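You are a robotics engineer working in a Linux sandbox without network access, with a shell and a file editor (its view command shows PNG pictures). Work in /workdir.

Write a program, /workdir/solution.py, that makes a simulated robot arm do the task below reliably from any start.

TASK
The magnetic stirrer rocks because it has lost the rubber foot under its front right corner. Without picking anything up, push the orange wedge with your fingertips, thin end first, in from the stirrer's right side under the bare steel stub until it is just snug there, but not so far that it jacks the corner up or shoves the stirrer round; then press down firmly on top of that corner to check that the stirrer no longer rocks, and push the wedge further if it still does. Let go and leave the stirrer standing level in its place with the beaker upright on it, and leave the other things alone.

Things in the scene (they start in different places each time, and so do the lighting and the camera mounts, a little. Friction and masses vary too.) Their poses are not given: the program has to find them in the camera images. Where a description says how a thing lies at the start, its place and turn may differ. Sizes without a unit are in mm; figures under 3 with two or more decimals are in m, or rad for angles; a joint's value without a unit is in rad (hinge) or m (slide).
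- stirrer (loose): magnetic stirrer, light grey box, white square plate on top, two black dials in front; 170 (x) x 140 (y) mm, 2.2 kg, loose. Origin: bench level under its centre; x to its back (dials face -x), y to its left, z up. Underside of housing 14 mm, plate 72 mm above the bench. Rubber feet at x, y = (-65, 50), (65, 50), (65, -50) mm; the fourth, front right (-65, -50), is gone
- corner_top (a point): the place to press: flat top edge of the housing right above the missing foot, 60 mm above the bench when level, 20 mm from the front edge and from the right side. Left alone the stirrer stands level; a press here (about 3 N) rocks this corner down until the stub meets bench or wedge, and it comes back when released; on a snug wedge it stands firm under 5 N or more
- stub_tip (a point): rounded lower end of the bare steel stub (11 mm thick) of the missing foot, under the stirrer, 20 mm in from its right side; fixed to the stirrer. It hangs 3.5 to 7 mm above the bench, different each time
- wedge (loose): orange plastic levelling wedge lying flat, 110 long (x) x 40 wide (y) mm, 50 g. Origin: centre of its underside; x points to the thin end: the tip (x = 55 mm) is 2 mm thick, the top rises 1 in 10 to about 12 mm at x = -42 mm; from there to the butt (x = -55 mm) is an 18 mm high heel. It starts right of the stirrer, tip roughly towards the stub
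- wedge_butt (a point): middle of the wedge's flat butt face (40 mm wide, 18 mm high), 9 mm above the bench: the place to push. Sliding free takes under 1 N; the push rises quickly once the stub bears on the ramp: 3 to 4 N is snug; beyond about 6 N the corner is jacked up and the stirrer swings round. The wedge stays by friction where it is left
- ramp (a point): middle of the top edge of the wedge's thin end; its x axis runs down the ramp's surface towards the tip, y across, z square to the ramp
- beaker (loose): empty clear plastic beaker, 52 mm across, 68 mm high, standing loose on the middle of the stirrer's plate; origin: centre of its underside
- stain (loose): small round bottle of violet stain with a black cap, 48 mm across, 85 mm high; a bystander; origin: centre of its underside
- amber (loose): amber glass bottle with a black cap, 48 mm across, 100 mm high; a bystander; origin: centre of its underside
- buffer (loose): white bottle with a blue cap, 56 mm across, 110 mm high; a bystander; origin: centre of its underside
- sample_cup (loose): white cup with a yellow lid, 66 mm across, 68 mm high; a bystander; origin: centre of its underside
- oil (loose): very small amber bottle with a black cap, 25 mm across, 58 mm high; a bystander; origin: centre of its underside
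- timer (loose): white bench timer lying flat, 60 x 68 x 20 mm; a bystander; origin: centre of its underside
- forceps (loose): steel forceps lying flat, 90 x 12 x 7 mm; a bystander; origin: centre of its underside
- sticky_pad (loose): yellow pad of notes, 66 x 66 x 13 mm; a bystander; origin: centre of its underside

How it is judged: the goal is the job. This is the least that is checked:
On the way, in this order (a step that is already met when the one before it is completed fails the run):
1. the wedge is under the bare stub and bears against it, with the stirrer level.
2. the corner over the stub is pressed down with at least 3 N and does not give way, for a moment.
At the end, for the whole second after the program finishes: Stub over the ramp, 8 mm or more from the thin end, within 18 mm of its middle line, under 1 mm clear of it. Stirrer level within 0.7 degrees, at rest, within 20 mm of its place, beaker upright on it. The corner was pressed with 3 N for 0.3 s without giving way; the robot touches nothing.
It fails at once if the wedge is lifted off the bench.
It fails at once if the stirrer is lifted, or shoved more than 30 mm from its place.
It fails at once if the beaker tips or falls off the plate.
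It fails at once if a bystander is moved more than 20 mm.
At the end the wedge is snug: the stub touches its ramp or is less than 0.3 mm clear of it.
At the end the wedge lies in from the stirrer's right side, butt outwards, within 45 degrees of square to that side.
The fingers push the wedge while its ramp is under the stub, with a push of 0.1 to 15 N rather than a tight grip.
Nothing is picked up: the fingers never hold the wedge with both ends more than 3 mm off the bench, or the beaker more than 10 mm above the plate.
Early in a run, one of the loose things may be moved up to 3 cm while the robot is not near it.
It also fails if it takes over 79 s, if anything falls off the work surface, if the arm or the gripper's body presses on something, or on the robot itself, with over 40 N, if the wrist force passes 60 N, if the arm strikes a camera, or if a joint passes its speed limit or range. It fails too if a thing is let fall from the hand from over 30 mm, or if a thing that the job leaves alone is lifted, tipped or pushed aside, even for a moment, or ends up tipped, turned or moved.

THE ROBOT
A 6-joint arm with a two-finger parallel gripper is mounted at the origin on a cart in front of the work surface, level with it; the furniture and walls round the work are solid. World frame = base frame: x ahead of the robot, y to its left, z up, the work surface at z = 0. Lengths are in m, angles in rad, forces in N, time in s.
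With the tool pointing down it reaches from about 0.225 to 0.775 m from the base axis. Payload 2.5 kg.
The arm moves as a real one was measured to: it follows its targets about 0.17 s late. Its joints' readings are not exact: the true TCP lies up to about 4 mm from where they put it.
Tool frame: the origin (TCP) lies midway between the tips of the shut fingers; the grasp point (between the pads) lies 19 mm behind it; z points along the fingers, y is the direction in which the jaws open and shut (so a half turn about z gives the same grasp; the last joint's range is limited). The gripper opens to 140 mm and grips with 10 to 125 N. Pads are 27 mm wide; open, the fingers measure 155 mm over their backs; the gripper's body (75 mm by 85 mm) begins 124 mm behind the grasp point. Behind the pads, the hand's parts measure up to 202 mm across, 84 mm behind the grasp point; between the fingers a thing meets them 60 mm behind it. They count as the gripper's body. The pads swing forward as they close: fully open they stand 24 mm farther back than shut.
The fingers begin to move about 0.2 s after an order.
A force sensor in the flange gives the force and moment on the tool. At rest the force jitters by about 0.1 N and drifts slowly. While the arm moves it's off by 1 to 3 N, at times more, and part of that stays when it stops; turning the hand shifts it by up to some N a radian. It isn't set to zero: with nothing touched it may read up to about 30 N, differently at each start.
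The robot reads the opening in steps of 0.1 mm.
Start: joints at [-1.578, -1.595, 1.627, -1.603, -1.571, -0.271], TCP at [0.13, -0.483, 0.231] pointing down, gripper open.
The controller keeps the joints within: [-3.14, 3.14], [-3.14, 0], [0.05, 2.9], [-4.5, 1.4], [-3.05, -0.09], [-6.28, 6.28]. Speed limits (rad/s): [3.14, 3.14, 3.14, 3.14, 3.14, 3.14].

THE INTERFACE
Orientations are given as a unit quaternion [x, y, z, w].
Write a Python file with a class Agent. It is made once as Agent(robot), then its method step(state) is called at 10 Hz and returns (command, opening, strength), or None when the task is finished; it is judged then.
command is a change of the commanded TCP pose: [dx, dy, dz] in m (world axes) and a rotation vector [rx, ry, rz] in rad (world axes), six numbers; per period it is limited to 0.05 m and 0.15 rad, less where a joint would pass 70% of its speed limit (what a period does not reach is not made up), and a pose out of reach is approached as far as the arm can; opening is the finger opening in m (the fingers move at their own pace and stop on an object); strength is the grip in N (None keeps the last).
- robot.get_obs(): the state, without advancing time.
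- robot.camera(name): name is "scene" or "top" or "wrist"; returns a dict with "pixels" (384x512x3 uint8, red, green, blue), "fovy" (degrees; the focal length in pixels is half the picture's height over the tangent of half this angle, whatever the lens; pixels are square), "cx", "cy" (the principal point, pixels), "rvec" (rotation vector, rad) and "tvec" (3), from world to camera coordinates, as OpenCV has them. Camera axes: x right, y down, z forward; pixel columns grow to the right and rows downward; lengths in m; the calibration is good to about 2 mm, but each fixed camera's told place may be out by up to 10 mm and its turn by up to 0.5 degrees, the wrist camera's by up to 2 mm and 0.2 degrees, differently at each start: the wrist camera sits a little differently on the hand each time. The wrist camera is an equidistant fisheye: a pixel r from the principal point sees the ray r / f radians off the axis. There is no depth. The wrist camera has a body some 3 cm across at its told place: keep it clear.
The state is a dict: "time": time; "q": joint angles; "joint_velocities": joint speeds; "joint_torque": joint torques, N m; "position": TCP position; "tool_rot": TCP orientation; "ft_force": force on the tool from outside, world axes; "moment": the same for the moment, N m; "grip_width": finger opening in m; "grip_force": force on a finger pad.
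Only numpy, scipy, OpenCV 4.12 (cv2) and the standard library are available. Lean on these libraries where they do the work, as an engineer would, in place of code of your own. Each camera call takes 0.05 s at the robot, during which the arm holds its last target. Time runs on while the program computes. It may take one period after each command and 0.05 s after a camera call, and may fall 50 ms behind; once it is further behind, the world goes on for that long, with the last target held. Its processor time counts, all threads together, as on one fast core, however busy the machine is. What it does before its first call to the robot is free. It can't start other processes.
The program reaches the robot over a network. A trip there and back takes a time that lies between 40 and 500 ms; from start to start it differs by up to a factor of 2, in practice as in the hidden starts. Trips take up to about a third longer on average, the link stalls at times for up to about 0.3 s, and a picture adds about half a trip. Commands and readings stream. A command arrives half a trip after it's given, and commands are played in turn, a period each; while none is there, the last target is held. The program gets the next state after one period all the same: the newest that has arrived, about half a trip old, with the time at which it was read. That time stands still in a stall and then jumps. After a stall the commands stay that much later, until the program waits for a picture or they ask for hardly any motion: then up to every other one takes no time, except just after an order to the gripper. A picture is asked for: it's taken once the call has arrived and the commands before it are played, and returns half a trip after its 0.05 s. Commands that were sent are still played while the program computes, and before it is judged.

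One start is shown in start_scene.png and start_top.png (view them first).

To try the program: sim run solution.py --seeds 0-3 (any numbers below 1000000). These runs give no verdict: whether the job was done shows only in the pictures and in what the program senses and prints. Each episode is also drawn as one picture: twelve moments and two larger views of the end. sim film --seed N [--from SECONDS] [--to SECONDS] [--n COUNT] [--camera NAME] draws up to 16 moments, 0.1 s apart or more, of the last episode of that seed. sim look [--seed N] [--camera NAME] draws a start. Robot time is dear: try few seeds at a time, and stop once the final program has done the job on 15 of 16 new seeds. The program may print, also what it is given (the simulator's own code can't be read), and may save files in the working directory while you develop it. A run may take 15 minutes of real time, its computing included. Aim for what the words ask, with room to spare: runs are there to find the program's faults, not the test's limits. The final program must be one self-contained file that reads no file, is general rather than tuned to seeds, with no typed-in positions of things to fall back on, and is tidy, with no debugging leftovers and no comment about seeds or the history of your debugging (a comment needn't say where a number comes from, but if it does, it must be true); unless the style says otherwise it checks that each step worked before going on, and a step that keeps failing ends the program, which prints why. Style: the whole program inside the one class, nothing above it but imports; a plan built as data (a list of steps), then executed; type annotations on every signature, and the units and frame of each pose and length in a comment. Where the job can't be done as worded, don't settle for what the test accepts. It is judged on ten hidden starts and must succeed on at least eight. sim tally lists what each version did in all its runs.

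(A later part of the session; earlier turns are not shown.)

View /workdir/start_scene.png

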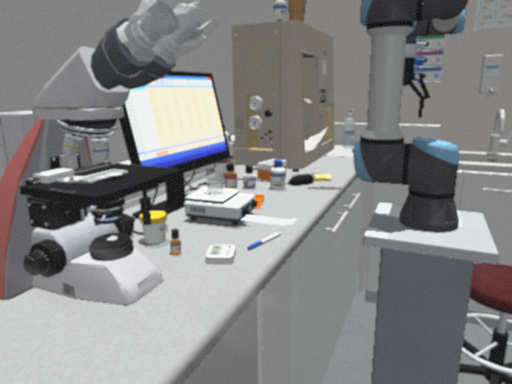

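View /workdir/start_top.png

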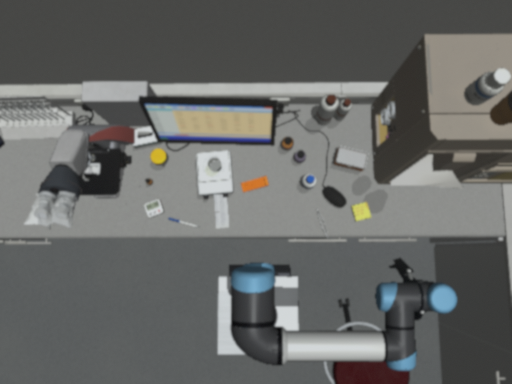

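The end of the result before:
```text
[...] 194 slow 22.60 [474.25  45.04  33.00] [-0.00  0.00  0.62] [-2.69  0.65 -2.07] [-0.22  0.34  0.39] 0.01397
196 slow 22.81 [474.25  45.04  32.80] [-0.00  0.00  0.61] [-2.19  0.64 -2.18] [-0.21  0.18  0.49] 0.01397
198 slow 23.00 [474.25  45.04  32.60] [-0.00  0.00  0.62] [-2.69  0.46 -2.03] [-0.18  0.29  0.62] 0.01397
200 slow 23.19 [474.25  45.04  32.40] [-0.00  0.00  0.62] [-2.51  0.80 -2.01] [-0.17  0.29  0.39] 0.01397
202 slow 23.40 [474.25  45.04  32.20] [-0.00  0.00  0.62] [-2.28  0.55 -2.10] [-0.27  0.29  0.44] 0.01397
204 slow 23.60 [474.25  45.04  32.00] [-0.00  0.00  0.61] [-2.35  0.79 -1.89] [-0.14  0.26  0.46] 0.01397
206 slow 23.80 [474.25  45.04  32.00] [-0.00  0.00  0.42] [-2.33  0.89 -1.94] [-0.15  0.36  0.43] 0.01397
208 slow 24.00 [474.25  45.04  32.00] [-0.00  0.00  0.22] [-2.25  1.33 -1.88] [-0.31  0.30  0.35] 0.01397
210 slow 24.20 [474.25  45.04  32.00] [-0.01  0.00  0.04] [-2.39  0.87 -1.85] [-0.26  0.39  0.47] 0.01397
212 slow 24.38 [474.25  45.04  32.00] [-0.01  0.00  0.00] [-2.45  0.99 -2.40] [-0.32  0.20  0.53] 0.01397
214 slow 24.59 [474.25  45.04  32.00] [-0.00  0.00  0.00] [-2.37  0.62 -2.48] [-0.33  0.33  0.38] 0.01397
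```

```bash
cd /workdir; cat > lib.py <<'E'
import pickle,cv2,numpy as np,glob
from scipy.spatial.transform import Rotation as R
def proj(c,P,fish):
    q=R.from_rotvec(np.ravel(c['rvec'])).apply(P.reshape(-1,3))+np.ravel(c['tvec'])
    f=192/np.tan(np.radians(c['fovy']/2)); r=np.hypot(q[:,0],q[:,1])+1e-12
    k=np.arctan2(r,q[:,2])/r if fish else 1/q[:,2]
    return (q[:,:2]*(f*k)[:,None]+[c['cx'],c['cy']]).reshape(P.shape[:-1]+(2,))
def rect(c,fish,x,y,yaw,z,h=0.12,res=0.0004):
    g=np.arange(-h,h,res); u,v=np.meshgrid(g,-g)
    P=np.stack([x+u*np.cos(yaw)-v*np.sin(yaw),y+u*np.sin(yaw)+v*np.cos(yaw),0*u+z],-1)
    m=proj(c,P,fish).astype(np.float32)
    return cv2.remap(c['pixels'][...,::-1].copy(),m[...,0],m[...,1],cv2.INTER_CUBIC)
def plot(series,name,W=1400,H=220):
    rows=[]
    for lab,t,ys in series:
        im=np.full((H,W,3),255,np.uint8); ys=np.array(ys).reshape(len(t),-1); lo,hi=ys.min(),ys.max()+1e-9
        X=lambda a:(50+(a-t[0])/(t[-1]-t[0])*(W-60)); Y=lambda a:H-15-(a-lo)/(hi-lo)*(H-30)
        for a in np.arange(np.ceil(t[0]),t[-1],2): cv2.line(im,(int(X(a)),0),(int(X(a)),H),(225,)*3); cv2.putText(im,'%d'%a,(int(X(a)),H-2),0,.35,(0,0,0))
        for a in np.linspace(lo,hi,6): cv2.line(im,(50,int(Y(a))),(W,int(Y(a))),(225,)*3); cv2.putText(im,'%.2f'%a,(0,int(Y(a))),0,.35,(0,0,0))
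        for y,col in zip(ys.T,[(0,0,255),(0,150,0),(255,0,0),(0,0,0)]): cv2.polylines(im,[np.c_[X(np.array(t)),Y(y)].astype(np.int32)],False,col,1,cv2.LINE_AA)
        cv2.putText(im,lab,(60,14),0,.5,(0,0,0)); rows.append(im)
    cv2.imwrite(name,np.vstack(rows))
E
cat > v3.py <<'E'
from lib import *
rows=[]
for f,(x,y,yaw) in zip(sorted(glob.glob('d/p1_*')),[(0.525,0.1,0.09),(0.51,0.245,0.24)]):
    log,pics=pickle.load(open(f,'rb'))
    w=[c for n,c,s in pics if n=='wrist']
    r=[rect(w[0],1,x,y,yaw,.072),rect(w[1],1,x,y,yaw,.072),rect(pics[0][1],0,x,y,yaw,.072)]
    for i in r:
        for k in range(0,600,50): cv2.line(i,(k,0),(k,8),(0,0,255)); cv2.line(i,(0,k),(8,k),(0,0,255))
    rows.append(np.hstack(r))
cv2.imwrite('m.png',np.vstack(rows))
E
python3 v3.py
```

View /workdir/m.png

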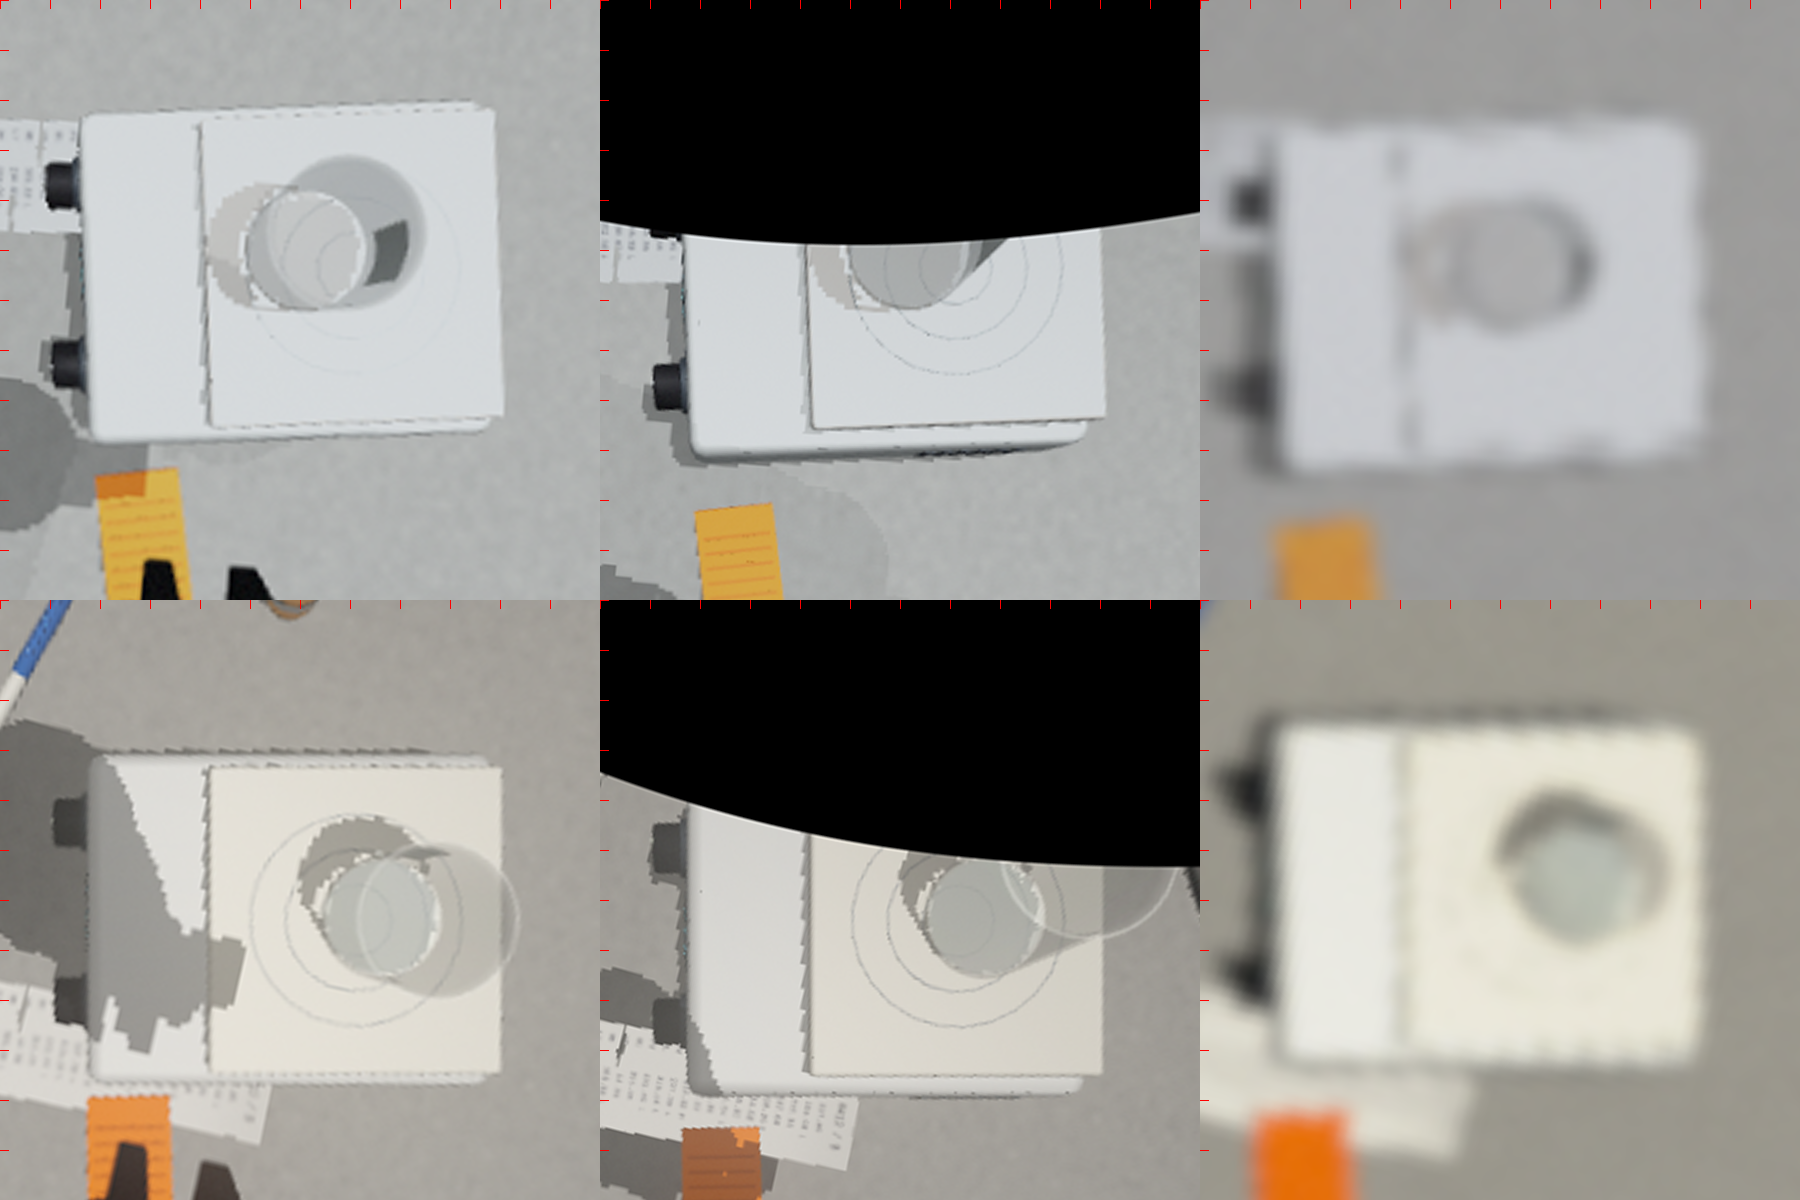

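```bash
cd /workdir; cat > vis.py <<'E'
from __future__ import annotations

from typing import Any, Callable, Generator

import cv2
import numpy as np
from scipy.optimize import least_squares
from scipy.spatial.transform import Rotation


class Agent:
    WEDGE_SIZE = (0.110, 0.040)
    # Straight edges of each thing, in its own frame: start (x, y, z), end (x, y, z), outward normal (x, y).
    WEDGE_EDGES = (
        ((-0.038, 0.020, 0.0113), (0.050, 0.020, 0.0025), (0, 1)),
        ((-0.038, -0.020, 0.0113), (0.050, -0.020, 0.0025), (0, -1)),
        ((-0.055, -0.016, 0.017), (-0.055, 0.016, 0.017), (-1, 0)),
        ((0.055, -0.016, 0.002), (0.055, 0.016, 0.002), (1, 0)),
    )
    HOUSING_EDGES = (
        ((-0.085, -0.062, 0.056), (-0.085, 0.062, 0.056), (-1, 0)),
        ((-0.077, -0.070, 0.056), (0.077, -0.070, 0.056), (0, -1)),
        ((-0.077, 0.070, 0.056), (0.077, 0.070, 0.056), (0, 1)),
    )
    PLATE_EDGES = (
        ((-0.035, -0.058, 0.072), (-0.035, 0.058, 0.072), (-1, 0)),
        ((0.082, -0.058, 0.072), (0.082, 0.058, 0.072), (1, 0)),
        ((-0.032, -0.061, 0.072), (0.079, -0.061, 0.072), (0, -1)),
        ((-0.032, 0.061, 0.072), (0.079, 0.061, 0.072), (0, 1)),
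    )
    DIALS = ((-0.094, -0.038, 0.038), (-0.094, 0.038, 0.038))

    @staticmethod
    def place(pose: np.ndarray, points: Any) -> np.ndarray:
        """Points (..., 3) of a thing's frame in the world; pose is the thing's world (x, y, yaw)."""
        c, s = np.cos(pose[2]), np.sin(pose[2])
        return np.asarray(points) @ np.array([[c, s, 0], [-s, c, 0], [0, 0, 1]]) + [pose[0], pose[1], 0]

    @staticmethod
    def local(pose: np.ndarray, points: Any) -> np.ndarray:
        """World points (..., 3) in the frame of a thing at world (x, y, yaw)."""
        c, s = np.cos(pose[2]), np.sin(pose[2])
        return (np.asarray(points) - [pose[0], pose[1], 0]) @ np.array([[c, -s, 0], [s, c, 0], [0, 0, 1]])

    @staticmethod
    def project(view: dict, points: np.ndarray) -> np.ndarray:
        """Pixels (..., 2) of world points (..., 3)."""
        p = points @ Rotation.from_rotvec(np.ravel(view["rvec"])).as_matrix().T + np.ravel(view["tvec"])
        focal = view["pixels"].shape[0] / 2 / np.tan(np.radians(view["fovy"]) / 2)
        off_axis = np.hypot(p[..., 0], p[..., 1]) + 1e-12
        scale = np.arctan2(off_axis, p[..., 2]) / off_axis if view["fisheye"] else 1 / p[..., 2]
        return p[..., :2] * (focal * scale)[..., None] + [view["cx"], view["cy"]]

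    def sample(self, view: dict, image: np.ndarray, points: np.ndarray) -> np.ndarray:
        """Values of an image at a grid (rows, columns, 3) of world points; NaN outside the picture."""
        pixels = self.project(view, points).astype(np.float32)
        return cv2.remap(image, pixels, None, cv2.INTER_LINEAR, borderValue=np.nan)

    @staticmethod
    def orangeness(view: dict) -> np.ndarray:
        """About 0 on grey things and over 0.4 on the wedge, in light or shade."""
        rgb = view["pixels"].astype(np.float32)
        return (rgb[..., 0] - rgb[..., 2]) / (rgb[..., 0] + rgb[..., 2] + 30)

    @staticmethod
    def brightness(view: dict) -> np.ndarray:
        """Log brightness, so that an edge has the same contrast in light or shade."""
        return np.log(view["pixels"].astype(np.float32).mean(axis=2) + 20)

    @staticmethod
    def edge_points(edges: tuple) -> tuple[np.ndarray, np.ndarray]:
        """Points every 3 mm along edges, and their outward normals, both (n, 3) in the thing's frame."""
        points, normals = [], []
        for start, end, normal in edges:
            count = round(np.linalg.norm(np.subtract(end, start)) / 0.003) + 1
            points.append(np.linspace(start, end, count))
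            normals.append(np.tile((*normal, 0), (count, 1)))
        return np.vstack(points), np.vstack(normals)

    def fit_edges(self, view: dict, image: np.ndarray, pose: np.ndarray, edges: tuple,
                  reaches: tuple, contrast: float) -> tuple[np.ndarray, float]:
        """Refine a world (x, y, yaw) so that the edges lie where the image falls off outwards.

        Each round searches one of the reaches (m) to both sides of each edge point. Returns the
        pose and the share of the edge points in the picture that found an edge within 1.5 mm.
        """
        points, normals = self.edge_points(edges)
        pitch, span = 0.00025, 6
        support = 0.0
        for reach in reaches:
            count = round(reach / pitch) + span // 2
            offsets = np.arange(-count, count + 1) * pitch
            profiles = self.sample(view, image, self.place(pose, points[:, None] + offsets[:, None] * normals[:, None]))
            seen = np.isfinite(profiles).all(axis=1)
            drop = np.nan_to_num(profiles[:, :-span] - profiles[:, span:])
            found = seen & (drop.max(axis=1) > contrast)
            if found.sum() < 12:
                return pose, 0.0
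            shift = offsets[drop.argmax(axis=1) + span // 2]
            hits = self.place(pose, points + shift[:, None] * normals)[found]
            start = pose

            def misses(trial: np.ndarray) -> np.ndarray:
                across = ((self.local(trial, hits) - points[found]) * normals[found]).sum(axis=1)
                return np.r_[across, (trial - start) * [0.1, 0.1, 0.005]]

            fit = least_squares(misses, pose, loss="soft_l1", f_scale=0.0005, x_scale=[1, 1, 20])
            pose = fit.x
            support = np.sum(np.abs(fit.fun[:-3]) < 0.0015) / seen.sum()
        return pose, support

    def spot_wedge(self, view: dict, centre: Any, half: float) -> np.ndarray | None:
        """Rough world (x, y, yaw) of the wedge-sized orange patch within half (m) of a world (x, y)."""
        pitch = 0.002
        axis = np.arange(-half, half, pitch)
        x, y = np.meshgrid(centre[0] + axis, centre[1] + axis)
        plan = self.sample(view, self.orangeness(view), np.dstack([x, y, np.full_like(x, 0.008)]))
        mask = cv2.morphologyEx((plan > 0.28).astype(np.uint8), cv2.MORPH_OPEN, np.ones((3, 3), np.uint8))
        best, least = None, 0.03
        for contour in cv2.findContours(mask, cv2.RETR_EXTERNAL, cv2.CHAIN_APPROX_SIMPLE)[0]:
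            middle, size, angle = cv2.minAreaRect(contour)
            yaw = np.radians(angle + (90 if size[0] < size[1] else 0)) % np.pi
            hollow = 1 - cv2.contourArea(contour) / max(size[0] * size[1], 1)
            misfit = np.abs(np.sort(size)[::-1] * pitch - self.WEDGE_SIZE).sum() + 0.04 * hollow
            if misfit < least:
                least = misfit
                best = np.array([x[0, 0] + middle[0] * pitch, y[0, 0] + middle[1] * pitch, yaw])
        return best

    def spot_stirrer(self, view: dict, guess: np.ndarray, half: float, turn: float) -> np.ndarray:
        """Rough world (x, y, yaw) of the stirrer, within half (m) and turn (rad) of a guess."""
        pitch = 0.002
        size = round(0.105 / pitch)
        axis = np.arange(-size - round(half / pitch), size + round(half / pitch) + 1) * pitch
        x, y = np.meshgrid(axis, axis)
        image = cv2.GaussianBlur(self.brightness(view), (0, 0), 0.8)
        layers = []
        for edges in (self.HOUSING_EDGES, self.PLATE_EDGES):
            stencil = np.zeros((2 * size + 1, 2 * size + 1, 2), np.float32)
            points, normals = self.edge_points(edges)
            cells = np.round(points[:, :2] / pitch).astype(int) + size
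            stencil[cells[:, 1], cells[:, 0]] = -normals[:, :2]
            layers.append((points[0, 2], stencil))
        dials = np.zeros((2 * size + 1, 2 * size + 1), np.float32)
        for dial in self.DIALS:
            cv2.circle(dials, tuple(round(v / pitch) + size for v in dial[:2]), 2, 1.0, -1)
        best, most = guess, -np.inf
        for yaw in guess[2] + np.arange(-turn, turn + 1e-6, 0.035):
            frame = np.array([guess[0], guess[1], yaw])

            def plan(height: float) -> np.ndarray:
                return self.sample(view, image, self.place(frame, np.dstack([x, y, np.full_like(x, height)])))

            score = 0.0
            for height, stencil in layers:
                flat = plan(height)
                slope = np.nan_to_num(np.dstack([cv2.Sobel(flat, -1, 1, 0), cv2.Sobel(flat, -1, 0, 1)]) / 4)
                slope /= np.linalg.norm(slope, axis=2, keepdims=True) + np.float32(0.06)
                score = score + cv2.matchTemplate(slope, stencil, cv2.TM_CCORR)
            flat = plan(self.DIALS[0][2])
            dark = np.nan_to_num(np.clip(np.nanmedian(flat) - flat, 0, 0.8))
            score += 2 * cv2.matchTemplate(dark, dials, cv2.TM_CCORR)
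            _, peak, _, (column, row) = cv2.minMaxLoc(score)
            if peak > most:
                most = peak
                best = np.r_[self.place(frame, [axis[column + size], axis[row + size], 0])[:2], yaw]
        return best
E
cat > v4.py <<'E'
from lib import *
from vis import Agent
import time
np.set_printoptions(precision=4,suppress=True)
a=Agent(); rows=[]
def draw(im,v,pose,E,col):
    for p in a.project(v,a.place(pose,a.edge_points(E)[0])): cv2.circle(im,tuple(np.round((p+.5)*2-.5).astype(int)),1,col,-1)
for f in sorted(glob.glob('d/p1_*')):
    log,pics=pickle.load(open(f,'rb'))
    for n,c,s in pics: c['fisheye']=n=='wrist'
    w=a.spot_wedge(pics[0][1],(0.5,0),0.45); print('top',w)
    W=[c for n,c,s in pics if n=='wrist']
    for n,c,s in pics:
        if n=='wrist':
            r=R.from_rotvec(c['rvec']).as_matrix(); print(R.from_quat(s['tool_rot']).inv().apply(-r.T@c['tvec']-s['position'])*1e3)
    yaw=w[2]-np.pi/2
    g=np.r_[a.place(w,[0.055+0.03+0.07,-0.065,0])[:2],yaw]
    t=time.process_time(); S=a.spot_stirrer(W[0],g,0.07,0.5); print(g,S,time.process_time()-t)
    ims=[]
    for v in W:
        t=time.process_time();S2,sup=a.fit_edges(v,a.brightness(v),S,a.HOUSING_EDGES+a.PLATE_EDGES,(.003,.002),0.04); print('stirrer',S2,sup,time.process_time()-t)
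        w0=a.spot_wedge(v,w,0.12); w2,sup=a.fit_edges(v,a.orangeness(v),w if w0 is None else w0,a.WEDGE_EDGES,(.01,.004,.002),0.12); print('wedge',w0,w2,sup, a.local(w2,a.place(S,[-.065,-.05,0])))
        im=cv2.resize(v['pixels'][...,::-1],None,fx=2,fy=2,interpolation=cv2.INTER_CUBIC); draw(im,v,S2,a.HOUSING_EDGES+a.PLATE_EDGES,(0,0,255)); draw(im,v,w2,a.WEDGE_EDGES,(255,0,0)); ims.append(im[:500,330:930])
    rows.append(np.hstack(ims))
cv2.imwrite('m.png',np.vstack(rows))
E
python3 v4.py
```

View /workdir/m.png

```text
top [ 0.48   -0.0484  1.7783]
[  70.1987  -24.2932 -223.3964]
[  70.198   -24.2958 -223.3935]
[  70.1931  -24.2939 -223.3969]
[0.5117 0.1166 0.2075] [0.5223 0.112  0.1275] 0.5414071089999999
stirrer [0.5215 0.1121 0.124 ] 0.7847682119205298 0.01888440899999999
wedge None [ 0.4784 -0.0393  1.7659] 0.8214285714285714 [ 0.0943 -0.0042  0.    ]
stirrer [0.5224 0.1117 0.1181] 0.9702380952380952 0.012133382000000026
wedge [ 0.4795 -0.0409  1.7682] [ 0.4792 -0.0394  1.7679] 0.9285714285714286 [ 0.0946 -0.0036  0.    ]
stirrer [0.5223 0.112  0.1275] 0.0 0.008161414000000144
wedge [ 0.4807 -0.0409  1.7682] [ 0.4796 -0.0393  1.7654] 1.0 [ 0.0946 -0.003   0.    ]
top [0.4743 0.0955 1.8438]
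[  70.1967  -24.2939 -223.3921]
[  70.1961  -24.2942 -223.3903]
[  70.1982  -24.2952 -223.3921]
[0.4951 0.2623 0.273 ] [0.5125 0.2359 0.263 ] 0.6388430170000001
stirrer [0.511  0.2365 0.2497] 0.7814569536423841 0.009254546000000197
wedge [0.4788 0.0836 1.84  ] [0.4782 0.0846 1.8322] 0.7142857142857143 [ 0.0872 -0.0074  0.    ]
stirrer [0.5113 0.2376 0.2324] 0.9625668449197861 0.009016807000000071
wedge [0.4791 0.0838 1.845 ] [0.479  0.0848 1.8276] 0.8095238095238095 [ 0.0872 -0.0061  0.    ]
stirrer [0.5119 0.2369 0.2357] 0.6779661016949152 0.010403525999999719
wedge [0.4797 0.0832 1.8491] [0.4794 0.0851 1.8315] 1.0 [ 0.0871 -0.006   0.    ]
```

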